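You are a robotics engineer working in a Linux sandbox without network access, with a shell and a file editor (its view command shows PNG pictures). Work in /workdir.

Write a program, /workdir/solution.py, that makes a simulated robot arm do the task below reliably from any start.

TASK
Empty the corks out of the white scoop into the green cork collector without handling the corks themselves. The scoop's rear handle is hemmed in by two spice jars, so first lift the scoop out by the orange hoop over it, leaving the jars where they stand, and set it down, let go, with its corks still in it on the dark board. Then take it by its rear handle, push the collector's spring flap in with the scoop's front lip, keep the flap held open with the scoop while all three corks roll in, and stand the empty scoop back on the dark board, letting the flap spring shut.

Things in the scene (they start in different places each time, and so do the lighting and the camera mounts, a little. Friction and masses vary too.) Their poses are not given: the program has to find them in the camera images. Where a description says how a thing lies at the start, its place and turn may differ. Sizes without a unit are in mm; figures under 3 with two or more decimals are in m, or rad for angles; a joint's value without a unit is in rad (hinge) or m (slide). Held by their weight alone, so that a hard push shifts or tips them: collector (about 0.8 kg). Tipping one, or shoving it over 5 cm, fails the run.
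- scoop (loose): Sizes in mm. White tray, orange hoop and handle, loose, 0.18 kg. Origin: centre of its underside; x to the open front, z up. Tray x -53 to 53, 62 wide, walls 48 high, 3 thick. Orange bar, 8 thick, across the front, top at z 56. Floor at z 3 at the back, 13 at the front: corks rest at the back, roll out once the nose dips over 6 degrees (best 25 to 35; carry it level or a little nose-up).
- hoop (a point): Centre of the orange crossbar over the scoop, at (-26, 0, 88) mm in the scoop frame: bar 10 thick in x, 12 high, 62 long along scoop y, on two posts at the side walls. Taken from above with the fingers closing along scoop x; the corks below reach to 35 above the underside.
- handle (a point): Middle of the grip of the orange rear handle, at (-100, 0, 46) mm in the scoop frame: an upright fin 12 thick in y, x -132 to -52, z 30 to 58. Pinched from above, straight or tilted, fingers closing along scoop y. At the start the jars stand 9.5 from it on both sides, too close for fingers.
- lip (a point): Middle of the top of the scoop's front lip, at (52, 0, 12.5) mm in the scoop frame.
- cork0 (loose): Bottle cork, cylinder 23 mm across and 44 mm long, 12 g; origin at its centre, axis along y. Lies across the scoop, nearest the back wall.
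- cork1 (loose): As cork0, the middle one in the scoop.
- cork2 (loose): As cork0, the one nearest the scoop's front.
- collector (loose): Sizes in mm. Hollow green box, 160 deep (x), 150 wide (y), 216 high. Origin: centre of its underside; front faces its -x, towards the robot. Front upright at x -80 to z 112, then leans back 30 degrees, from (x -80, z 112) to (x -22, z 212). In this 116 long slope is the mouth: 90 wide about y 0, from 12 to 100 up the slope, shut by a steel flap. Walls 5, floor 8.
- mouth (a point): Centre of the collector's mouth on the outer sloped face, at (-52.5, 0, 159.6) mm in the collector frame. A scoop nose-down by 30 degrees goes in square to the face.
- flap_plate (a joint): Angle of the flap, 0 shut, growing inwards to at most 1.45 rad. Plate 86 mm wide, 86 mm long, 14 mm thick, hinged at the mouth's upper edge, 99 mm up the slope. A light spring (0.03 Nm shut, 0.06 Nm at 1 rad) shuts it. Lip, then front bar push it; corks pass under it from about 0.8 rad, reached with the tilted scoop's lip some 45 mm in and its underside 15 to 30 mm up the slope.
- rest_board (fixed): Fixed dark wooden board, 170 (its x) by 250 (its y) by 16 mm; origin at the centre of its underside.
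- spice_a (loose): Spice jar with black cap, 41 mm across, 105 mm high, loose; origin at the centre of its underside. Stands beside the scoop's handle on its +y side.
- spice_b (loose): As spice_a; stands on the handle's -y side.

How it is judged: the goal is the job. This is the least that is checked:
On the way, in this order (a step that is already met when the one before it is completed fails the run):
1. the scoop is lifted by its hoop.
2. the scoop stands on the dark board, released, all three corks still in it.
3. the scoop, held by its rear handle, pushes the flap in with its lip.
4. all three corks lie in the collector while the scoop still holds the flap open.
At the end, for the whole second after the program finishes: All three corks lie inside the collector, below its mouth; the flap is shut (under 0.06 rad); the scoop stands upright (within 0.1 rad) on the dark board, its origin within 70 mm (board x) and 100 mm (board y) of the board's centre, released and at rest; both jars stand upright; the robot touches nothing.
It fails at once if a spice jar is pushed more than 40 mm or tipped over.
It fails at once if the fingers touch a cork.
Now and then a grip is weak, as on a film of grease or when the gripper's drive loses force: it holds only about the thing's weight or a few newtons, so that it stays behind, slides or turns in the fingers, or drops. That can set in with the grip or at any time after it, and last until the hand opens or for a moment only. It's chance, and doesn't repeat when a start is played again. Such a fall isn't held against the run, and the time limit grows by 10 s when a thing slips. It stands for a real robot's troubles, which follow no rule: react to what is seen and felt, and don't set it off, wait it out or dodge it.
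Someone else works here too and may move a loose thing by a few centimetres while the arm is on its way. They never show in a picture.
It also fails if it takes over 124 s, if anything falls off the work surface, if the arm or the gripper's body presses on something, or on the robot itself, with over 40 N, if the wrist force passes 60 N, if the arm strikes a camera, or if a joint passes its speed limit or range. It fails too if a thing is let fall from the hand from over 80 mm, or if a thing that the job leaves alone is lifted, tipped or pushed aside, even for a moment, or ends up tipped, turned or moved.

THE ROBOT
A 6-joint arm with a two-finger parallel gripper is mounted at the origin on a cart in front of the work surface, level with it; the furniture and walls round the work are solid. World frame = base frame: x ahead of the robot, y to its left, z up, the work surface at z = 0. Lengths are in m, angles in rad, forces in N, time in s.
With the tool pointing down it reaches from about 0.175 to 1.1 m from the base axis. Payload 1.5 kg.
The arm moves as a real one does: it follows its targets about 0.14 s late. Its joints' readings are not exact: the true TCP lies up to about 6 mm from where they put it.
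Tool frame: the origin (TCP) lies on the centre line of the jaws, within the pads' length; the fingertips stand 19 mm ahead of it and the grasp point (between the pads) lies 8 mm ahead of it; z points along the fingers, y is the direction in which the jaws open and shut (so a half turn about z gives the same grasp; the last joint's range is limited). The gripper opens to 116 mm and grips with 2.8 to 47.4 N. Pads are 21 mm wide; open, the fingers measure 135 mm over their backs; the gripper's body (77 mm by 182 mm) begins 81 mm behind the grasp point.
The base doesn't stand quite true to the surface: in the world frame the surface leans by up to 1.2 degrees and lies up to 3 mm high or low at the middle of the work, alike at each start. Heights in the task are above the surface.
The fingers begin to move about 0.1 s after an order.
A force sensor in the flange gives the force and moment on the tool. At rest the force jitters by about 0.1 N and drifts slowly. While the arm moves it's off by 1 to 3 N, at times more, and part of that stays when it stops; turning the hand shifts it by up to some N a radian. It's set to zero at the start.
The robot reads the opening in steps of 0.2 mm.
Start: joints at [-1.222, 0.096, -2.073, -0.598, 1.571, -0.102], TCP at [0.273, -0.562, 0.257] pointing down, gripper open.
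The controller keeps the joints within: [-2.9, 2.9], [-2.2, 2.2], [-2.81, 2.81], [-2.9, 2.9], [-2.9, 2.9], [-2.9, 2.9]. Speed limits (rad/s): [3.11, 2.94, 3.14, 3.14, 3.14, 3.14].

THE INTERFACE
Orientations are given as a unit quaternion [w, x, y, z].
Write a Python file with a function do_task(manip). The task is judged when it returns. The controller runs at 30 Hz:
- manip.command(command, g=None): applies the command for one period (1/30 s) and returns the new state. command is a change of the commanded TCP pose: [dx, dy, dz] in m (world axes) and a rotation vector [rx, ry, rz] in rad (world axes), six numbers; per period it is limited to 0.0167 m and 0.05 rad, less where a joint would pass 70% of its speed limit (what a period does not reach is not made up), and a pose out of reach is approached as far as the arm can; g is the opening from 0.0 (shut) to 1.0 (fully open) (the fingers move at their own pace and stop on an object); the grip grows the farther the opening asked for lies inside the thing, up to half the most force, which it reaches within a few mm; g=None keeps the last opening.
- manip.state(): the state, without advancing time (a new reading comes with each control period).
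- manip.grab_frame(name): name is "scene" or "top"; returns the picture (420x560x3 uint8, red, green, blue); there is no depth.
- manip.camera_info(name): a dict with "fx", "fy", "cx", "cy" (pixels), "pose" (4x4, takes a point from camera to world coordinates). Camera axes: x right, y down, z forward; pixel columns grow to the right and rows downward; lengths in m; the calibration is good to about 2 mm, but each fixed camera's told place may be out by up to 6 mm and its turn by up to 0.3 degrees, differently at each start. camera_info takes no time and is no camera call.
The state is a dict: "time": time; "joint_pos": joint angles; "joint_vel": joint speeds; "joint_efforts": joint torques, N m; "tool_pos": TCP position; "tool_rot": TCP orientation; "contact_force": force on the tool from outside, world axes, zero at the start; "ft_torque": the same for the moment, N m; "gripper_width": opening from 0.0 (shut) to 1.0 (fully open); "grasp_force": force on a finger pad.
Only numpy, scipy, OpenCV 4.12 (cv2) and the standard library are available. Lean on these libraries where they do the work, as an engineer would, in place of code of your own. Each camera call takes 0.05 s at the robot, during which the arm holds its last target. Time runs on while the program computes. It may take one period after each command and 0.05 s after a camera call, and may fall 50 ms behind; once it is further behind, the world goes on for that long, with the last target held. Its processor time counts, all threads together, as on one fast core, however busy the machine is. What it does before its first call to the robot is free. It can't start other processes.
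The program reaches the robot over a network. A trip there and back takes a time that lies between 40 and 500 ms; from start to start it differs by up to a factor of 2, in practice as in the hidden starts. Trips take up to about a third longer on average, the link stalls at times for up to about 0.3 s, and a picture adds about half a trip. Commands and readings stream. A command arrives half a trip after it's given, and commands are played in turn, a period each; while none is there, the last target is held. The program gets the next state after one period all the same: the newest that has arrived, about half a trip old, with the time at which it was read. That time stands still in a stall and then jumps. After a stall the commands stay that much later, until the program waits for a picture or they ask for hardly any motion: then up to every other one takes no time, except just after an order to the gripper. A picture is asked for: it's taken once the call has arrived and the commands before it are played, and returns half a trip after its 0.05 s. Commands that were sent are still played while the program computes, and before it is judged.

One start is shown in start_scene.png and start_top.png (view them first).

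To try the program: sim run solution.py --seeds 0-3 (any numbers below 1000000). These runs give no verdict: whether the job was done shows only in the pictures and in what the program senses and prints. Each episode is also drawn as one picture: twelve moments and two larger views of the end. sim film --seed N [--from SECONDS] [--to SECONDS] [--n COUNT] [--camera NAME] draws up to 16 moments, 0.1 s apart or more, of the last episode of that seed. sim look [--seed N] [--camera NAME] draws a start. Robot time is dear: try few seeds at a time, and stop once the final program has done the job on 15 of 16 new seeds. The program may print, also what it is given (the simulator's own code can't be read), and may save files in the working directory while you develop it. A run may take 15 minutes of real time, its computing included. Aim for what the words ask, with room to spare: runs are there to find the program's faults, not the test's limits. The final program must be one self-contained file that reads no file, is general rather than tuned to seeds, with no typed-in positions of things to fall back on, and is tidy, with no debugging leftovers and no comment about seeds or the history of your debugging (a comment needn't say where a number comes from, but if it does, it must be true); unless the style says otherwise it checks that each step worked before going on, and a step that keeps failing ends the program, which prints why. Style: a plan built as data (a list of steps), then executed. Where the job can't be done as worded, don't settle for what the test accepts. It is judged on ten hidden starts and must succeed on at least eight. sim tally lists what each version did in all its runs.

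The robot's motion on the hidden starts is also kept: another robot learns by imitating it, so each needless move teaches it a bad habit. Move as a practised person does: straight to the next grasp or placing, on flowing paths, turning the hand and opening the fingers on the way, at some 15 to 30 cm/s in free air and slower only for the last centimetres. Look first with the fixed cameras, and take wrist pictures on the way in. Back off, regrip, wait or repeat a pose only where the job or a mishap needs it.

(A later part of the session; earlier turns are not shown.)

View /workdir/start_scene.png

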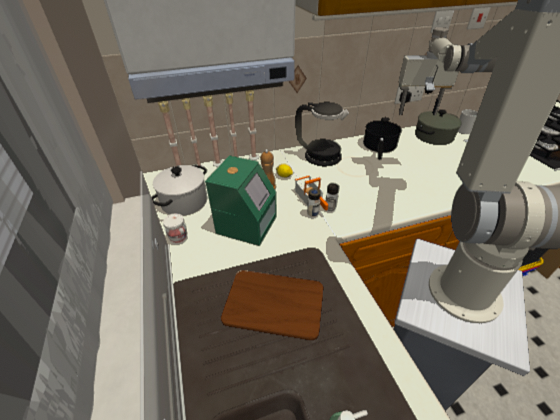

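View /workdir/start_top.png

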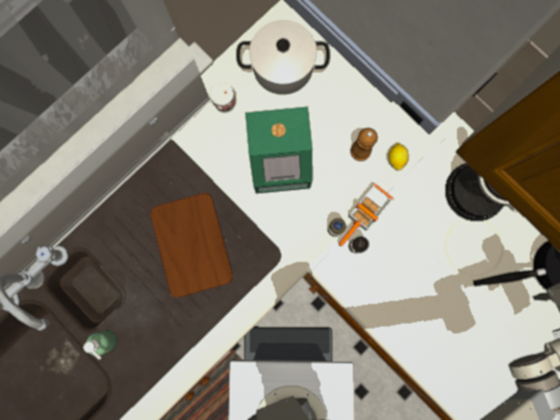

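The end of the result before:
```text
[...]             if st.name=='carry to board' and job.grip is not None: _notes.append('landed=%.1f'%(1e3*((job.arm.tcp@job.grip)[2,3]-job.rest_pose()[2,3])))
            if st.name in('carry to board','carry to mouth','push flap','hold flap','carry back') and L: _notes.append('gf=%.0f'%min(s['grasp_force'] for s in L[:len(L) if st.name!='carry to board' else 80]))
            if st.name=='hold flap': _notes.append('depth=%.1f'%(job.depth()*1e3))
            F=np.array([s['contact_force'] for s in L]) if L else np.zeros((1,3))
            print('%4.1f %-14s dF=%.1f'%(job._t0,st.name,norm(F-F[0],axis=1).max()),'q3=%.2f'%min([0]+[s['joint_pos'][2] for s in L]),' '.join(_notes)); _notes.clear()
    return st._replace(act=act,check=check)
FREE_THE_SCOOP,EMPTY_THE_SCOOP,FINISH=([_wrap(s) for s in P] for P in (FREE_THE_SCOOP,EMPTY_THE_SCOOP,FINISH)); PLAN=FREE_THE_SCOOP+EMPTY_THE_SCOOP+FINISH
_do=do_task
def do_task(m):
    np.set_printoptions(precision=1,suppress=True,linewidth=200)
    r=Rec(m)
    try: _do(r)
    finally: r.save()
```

```bash
cd /workdir && python3 - <<'E'
s=open('solution.py').read()
s=s.replace('''        require(moment - WEIGHT * FLANGE * self.handle_grasp[0, 2] > BORNE_MOMENT, "the scoop turns in the fingers")
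''','''        borne = moment - WEIGHT * FLANGE * self.handle_grasp[0, 2]
        require(borne > BORNE_MOMENT, "the scoop turns in the fingers")
''')
open('solution.py','w').write(s)
E
awk 'length>112' solution.py; sim run solution.py --seeds 200-203
```

```text
seed 200: ran (30.85 s, 0.36 s of it while the program computed)
  peaks (forces smoothed over 0.04 s; joint_speed as a share of its limit): {'wrist_N': 18.62, 'joint_speed': 0.47}
  printed:
    'heft' failed: the grip is weak.
    Done: the scoop is empty and stands on the board, and the flap is shut.
seed 201: ran (32.02 s, 0.34 s of it while the program computed)
  peaks (forces smoothed over 0.04 s; joint_speed as a share of its limit): {'wrist_N': 22.54, 'joint_speed': 0.52}
  printed:
    'carry to board' failed: the grip is weak.
    'carry to mouth' failed: the scoop slipped on its way.
    Done: the scoop is empty and stands on the board, and the flap is shut.
seed 202: ran (31.11 s, 0.54 s of it while the program computed)
  peaks (forces smoothed over 0.04 s; joint_speed as a share of its limit): {'wrist_N': 21.61, 'joint_speed': 0.45}
  printed:
    Done: the scoop is empty and stands on the board, and the flap is shut.
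seed 203: ran (29.63 s, 0.32 s of it while the program computed)
  peaks (forces smoothed over 0.04 s; joint_speed as a share of its limit): {'wrist_N': 21.99, 'joint_speed': 0.49}; upsets: ['collector was moved 23 mm at 4.9 s']
  printed:
    Done: the scoop is empty and stands on the board, and the flap is shut.
seed 200 drawn, picture: /workdir/pics/film_55_200.png
seed 201 drawn, picture: /workdir/pics/film_55_201.png
seed 202 drawn, picture: /workdir/pics/film_55_202.png
seed 203 drawn, picture: /workdir/pics/film_55_203.png
4 run
```

View /workdir/pics/film_55_201.png

View /workdir/pics/film_55_200.png

View /workdir/pics/film_55_202.png

View /workdir/pics/film_55_203.png

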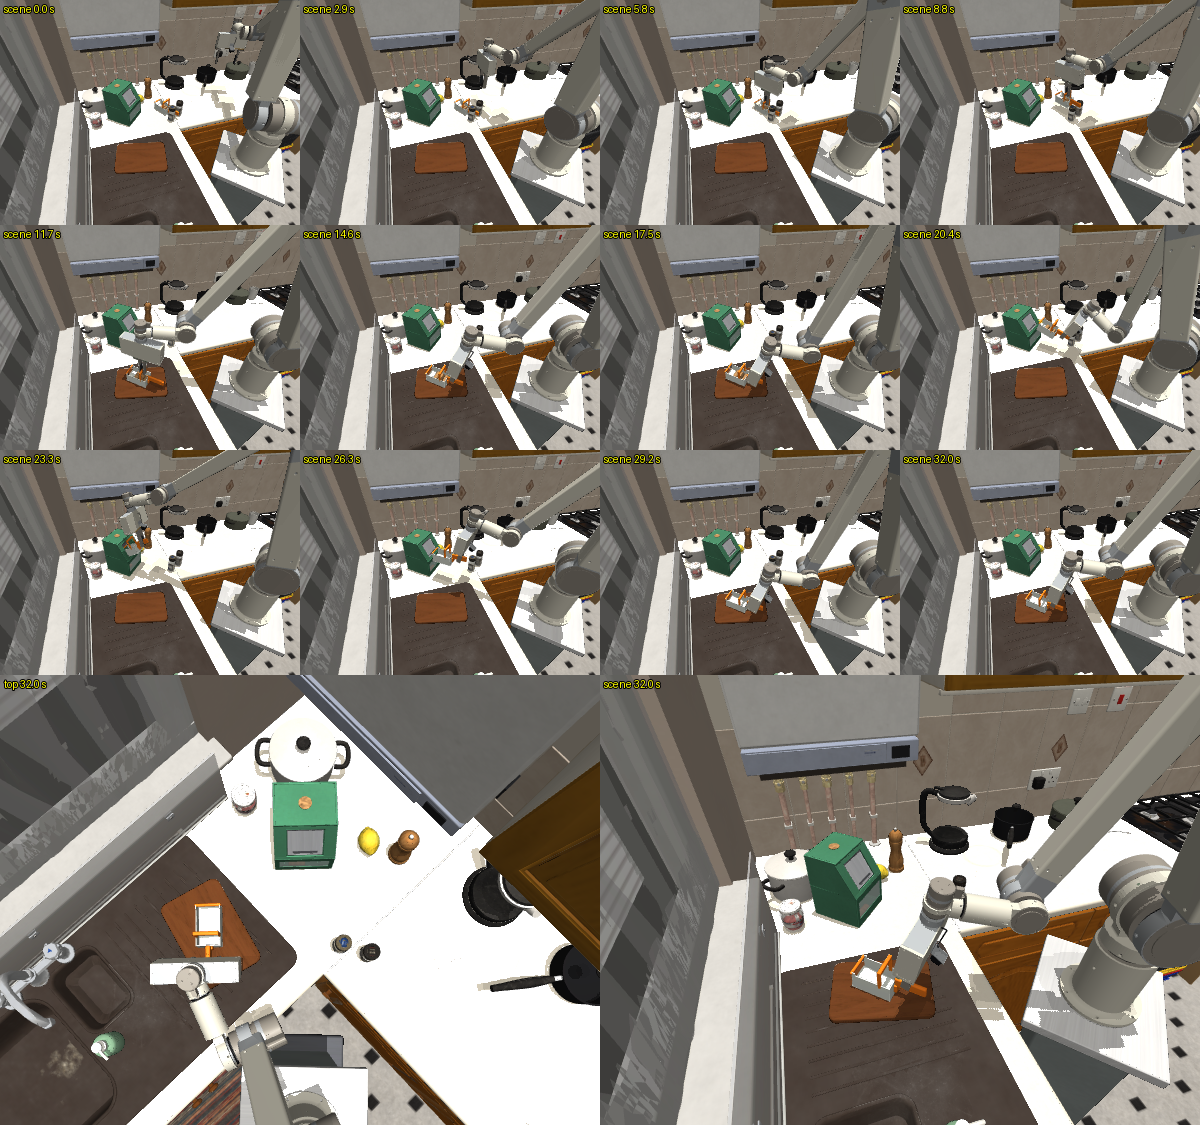

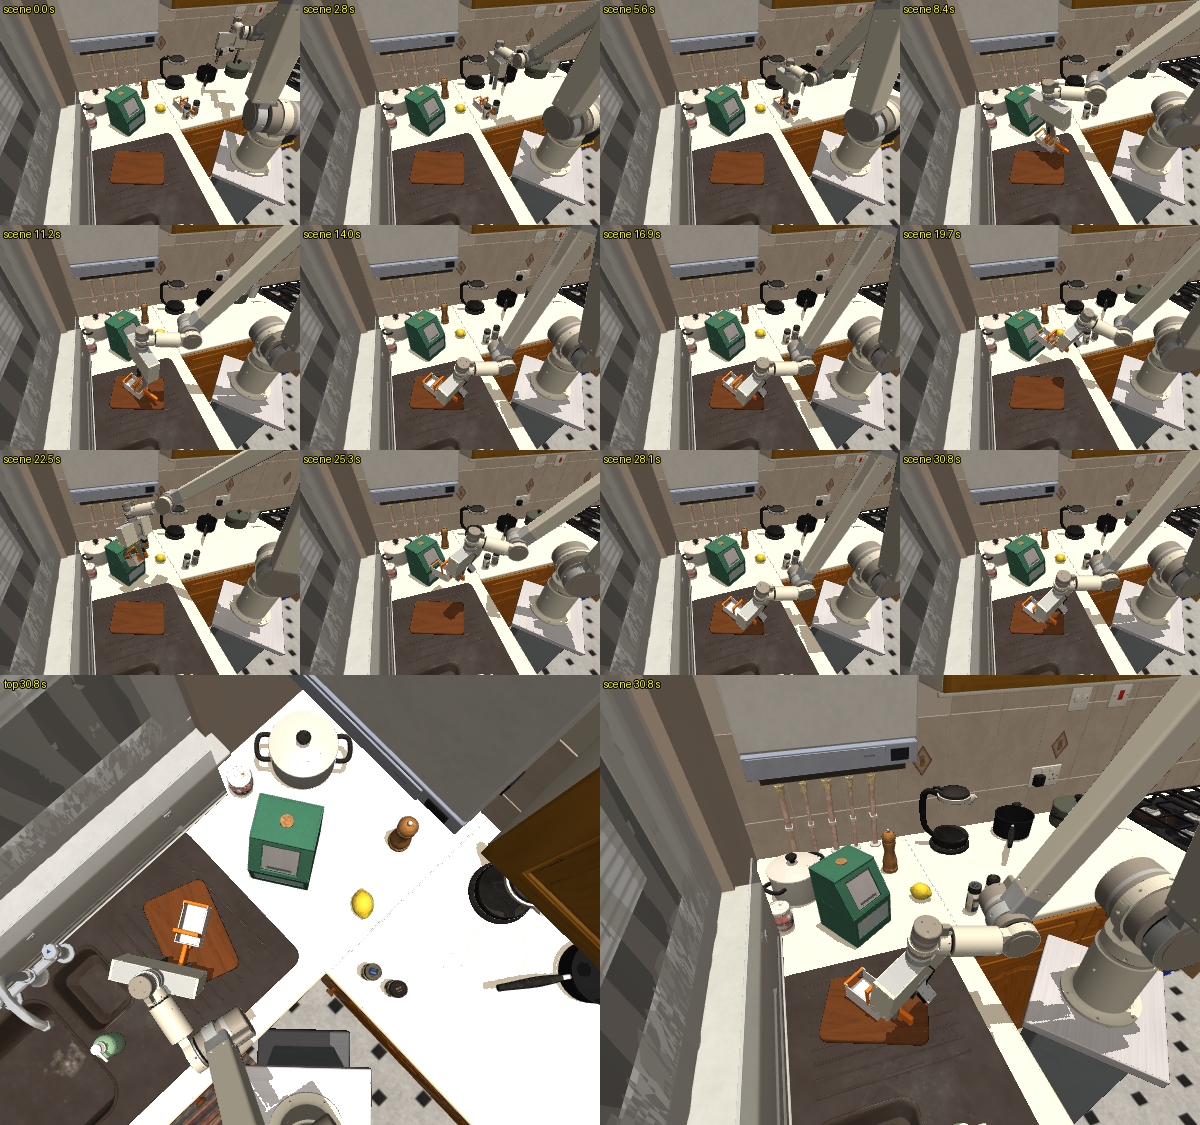

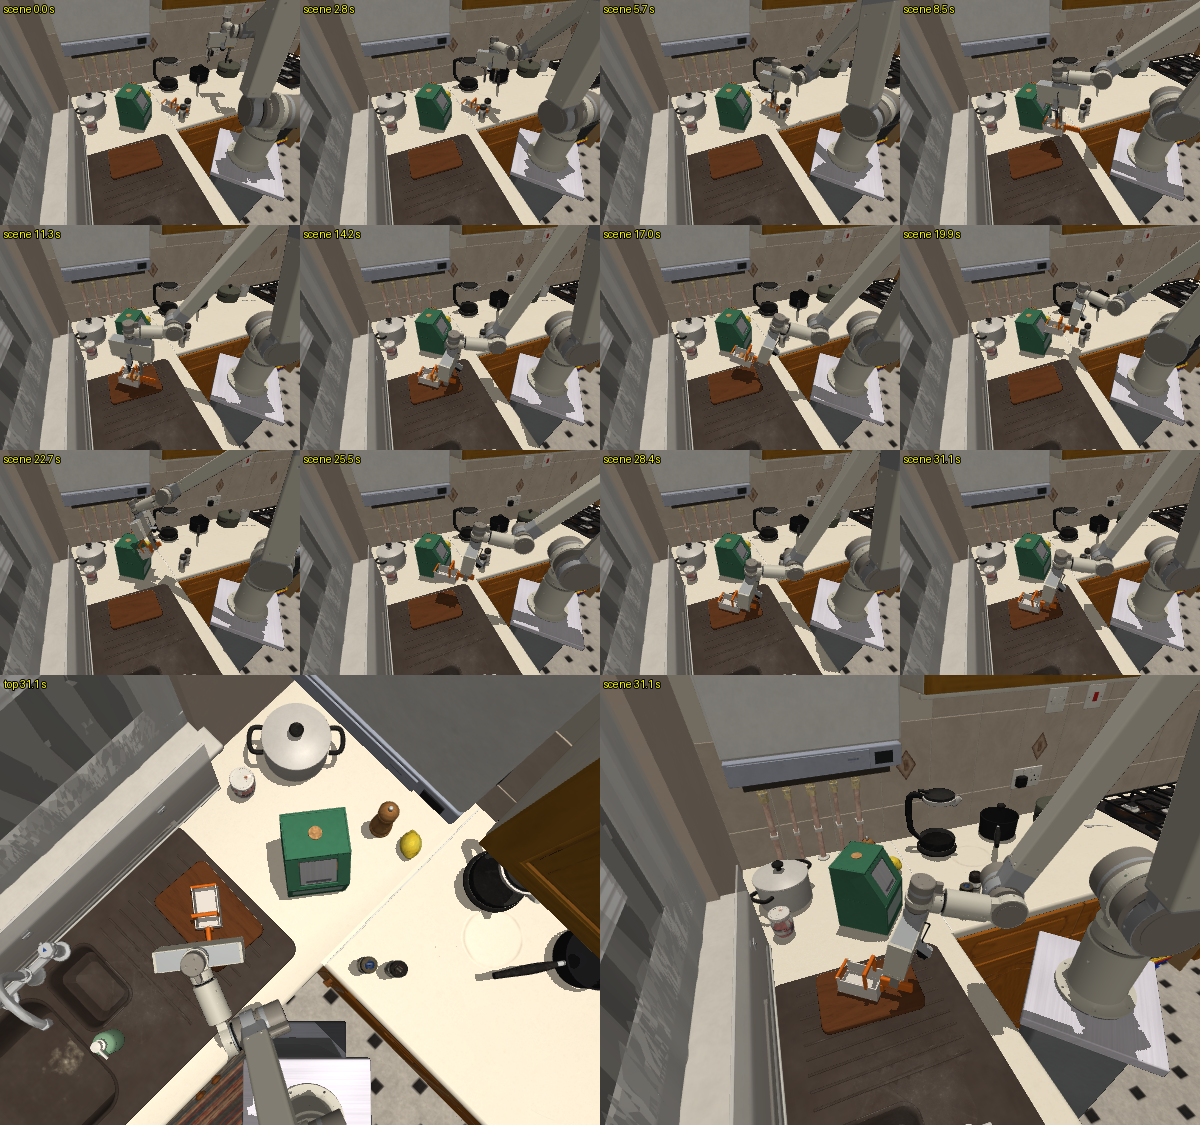

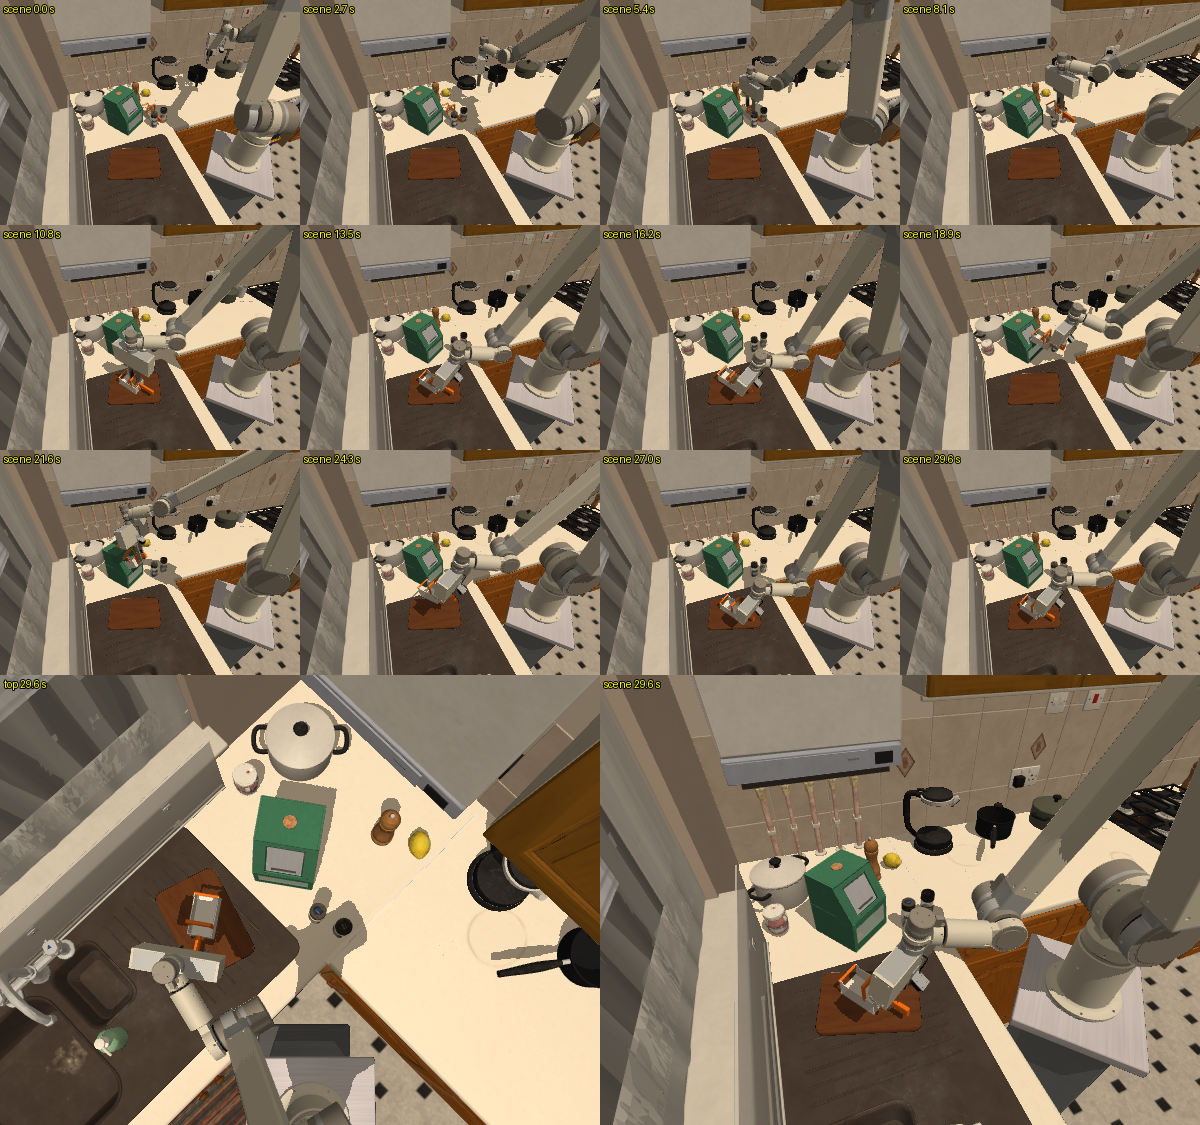

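```bash
cd /workdir && sim film --seed 201 --from 17.6 --to 21.0 --n 16 --camera scene
```

```text
picture: /workdir/pics/part_2_201.png
```

View /workdir/pics/part_2_201.png

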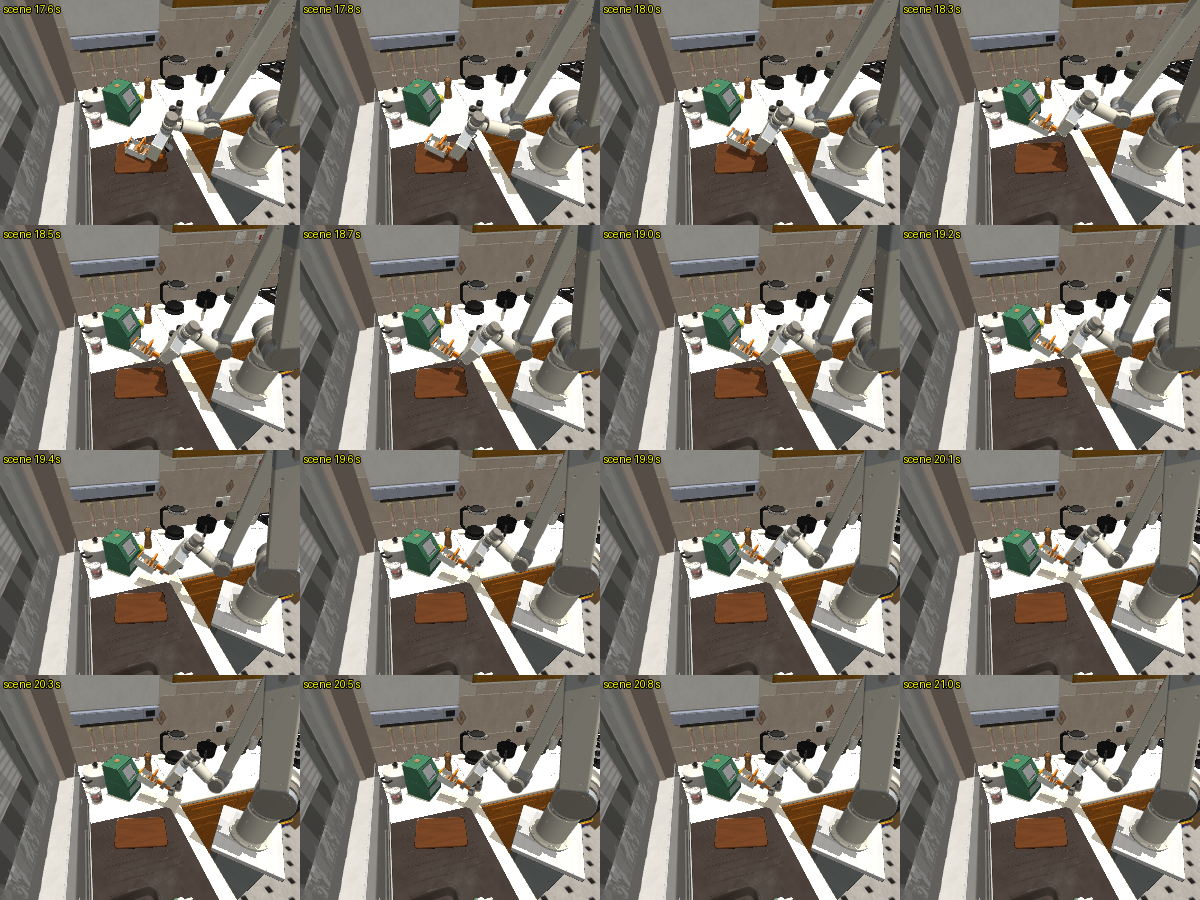

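```bash
cd /workdir && ls -lt data/r_*.pkl | head -40; cat > tj.py <<'E'
import pickle,glob,os,sys,numpy as np
from scipy.spatial.transform import Rotation as R
import matplotlib; matplotlib.use('Agg'); import matplotlib.pyplot as plt
fs=sorted(glob.glob('data/r_*.pkl'),key=os.path.getmtime)[-int(sys.argv[1]):]
fig,ax=plt.subplots(3,1,figsize=(12,10))
for f in fs:
    d=pickle.load(open(f,'rb')); m=d['marks']; L=[s for _,_,s in d['log']]
    for (n,k),(n2,k2) in zip(m,m[1:]):
        if n=='carry to mouth':
            T=np.array([s['ft_torque'] for s in L]); G=np.array([s['grasp_force'] for s in L])
            st=[];gs=[];ty=[]
            for i in range(k,k2):
                y=-R.from_quat(np.roll(L[i]['tool_rot'],-1)).as_matrix()[:,1]
                st.append((T[i]-T[i-8:i-2].mean(0))@y); gs.append(G[i]-G[i-8:i-2].mean()); ty.append(T[i]@y)
            print(f,k2-k,'max step %.3f at %d'%(max(st),np.argmax(st)),'min %.3f'%min(st),'gf %.1f'%min(gs),n2)
            ax[0].plot(st);ax[1].plot(gs);ax[2].plot(np.array(ty)-ty[0])
            break
plt.savefig('pics/J.png')
E
python3 tj.py 24
```

```text
-rw-r--r-- 1 agent agent  9034336 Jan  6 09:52 data/r_0.35607.pkl
-rw-r--r-- 1 agent agent  6820702 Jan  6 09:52 data/r_0.34077.pkl
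-rw-r--r-- 1 agent agent  8277326 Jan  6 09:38 data/r_0.35701.pkl
-rw-r--r-- 1 agent agent  6785687 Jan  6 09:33 data/r_0.35328.pkl
-rw-r--r-- 1 agent agent  6816990 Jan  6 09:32 data/r_0.33962.pkl
-rw-r--r-- 1 agent agent  6865088 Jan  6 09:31 data/r_0.35345.pkl
-rw-r--r-- 1 agent agent  6798117 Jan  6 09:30 data/r_0.33661.pkl
-rw-r--r-- 1 agent agent  6790335 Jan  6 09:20 data/r_0.35703.pkl
-rw-r--r-- 1 agent agent  6794569 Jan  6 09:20 data/r_0.33802.pkl
-rw-r--r-- 1 agent agent  6796419 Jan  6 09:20 data/r_0.35364.pkl
-rw-r--r-- 1 agent agent  6776724 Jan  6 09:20 data/r_0.36118.pkl
-rw-r--r-- 1 agent agent  7497980 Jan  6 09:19 data/r_0.33008.pkl
-rw-r--r-- 1 agent agent  7518638 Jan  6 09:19 data/r_0.35614.pkl
-rw-r--r-- 1 agent agent  7497269 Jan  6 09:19 data/r_0.33113.pkl
-rw-r--r-- 1 agent agent  7497972 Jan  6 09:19 data/r_0.33890.pkl
-rw-r--r-- 1 agent agent  7472201 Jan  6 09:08 data/r_0.35496.pkl
-rw-r--r-- 1 agent agent 16058796 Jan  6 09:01 data/r_0.35478.pkl
Traceback (most recent call last):
  File "/workdir/tj.py", line 3, in <module>
    import matplotlib; matplotlib.use('Agg'); import matplotlib.pyplot as plt
    ^^^^^^^^^^^^^^^^^
ModuleNotFoundError: No module named 'matplotlib'
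```

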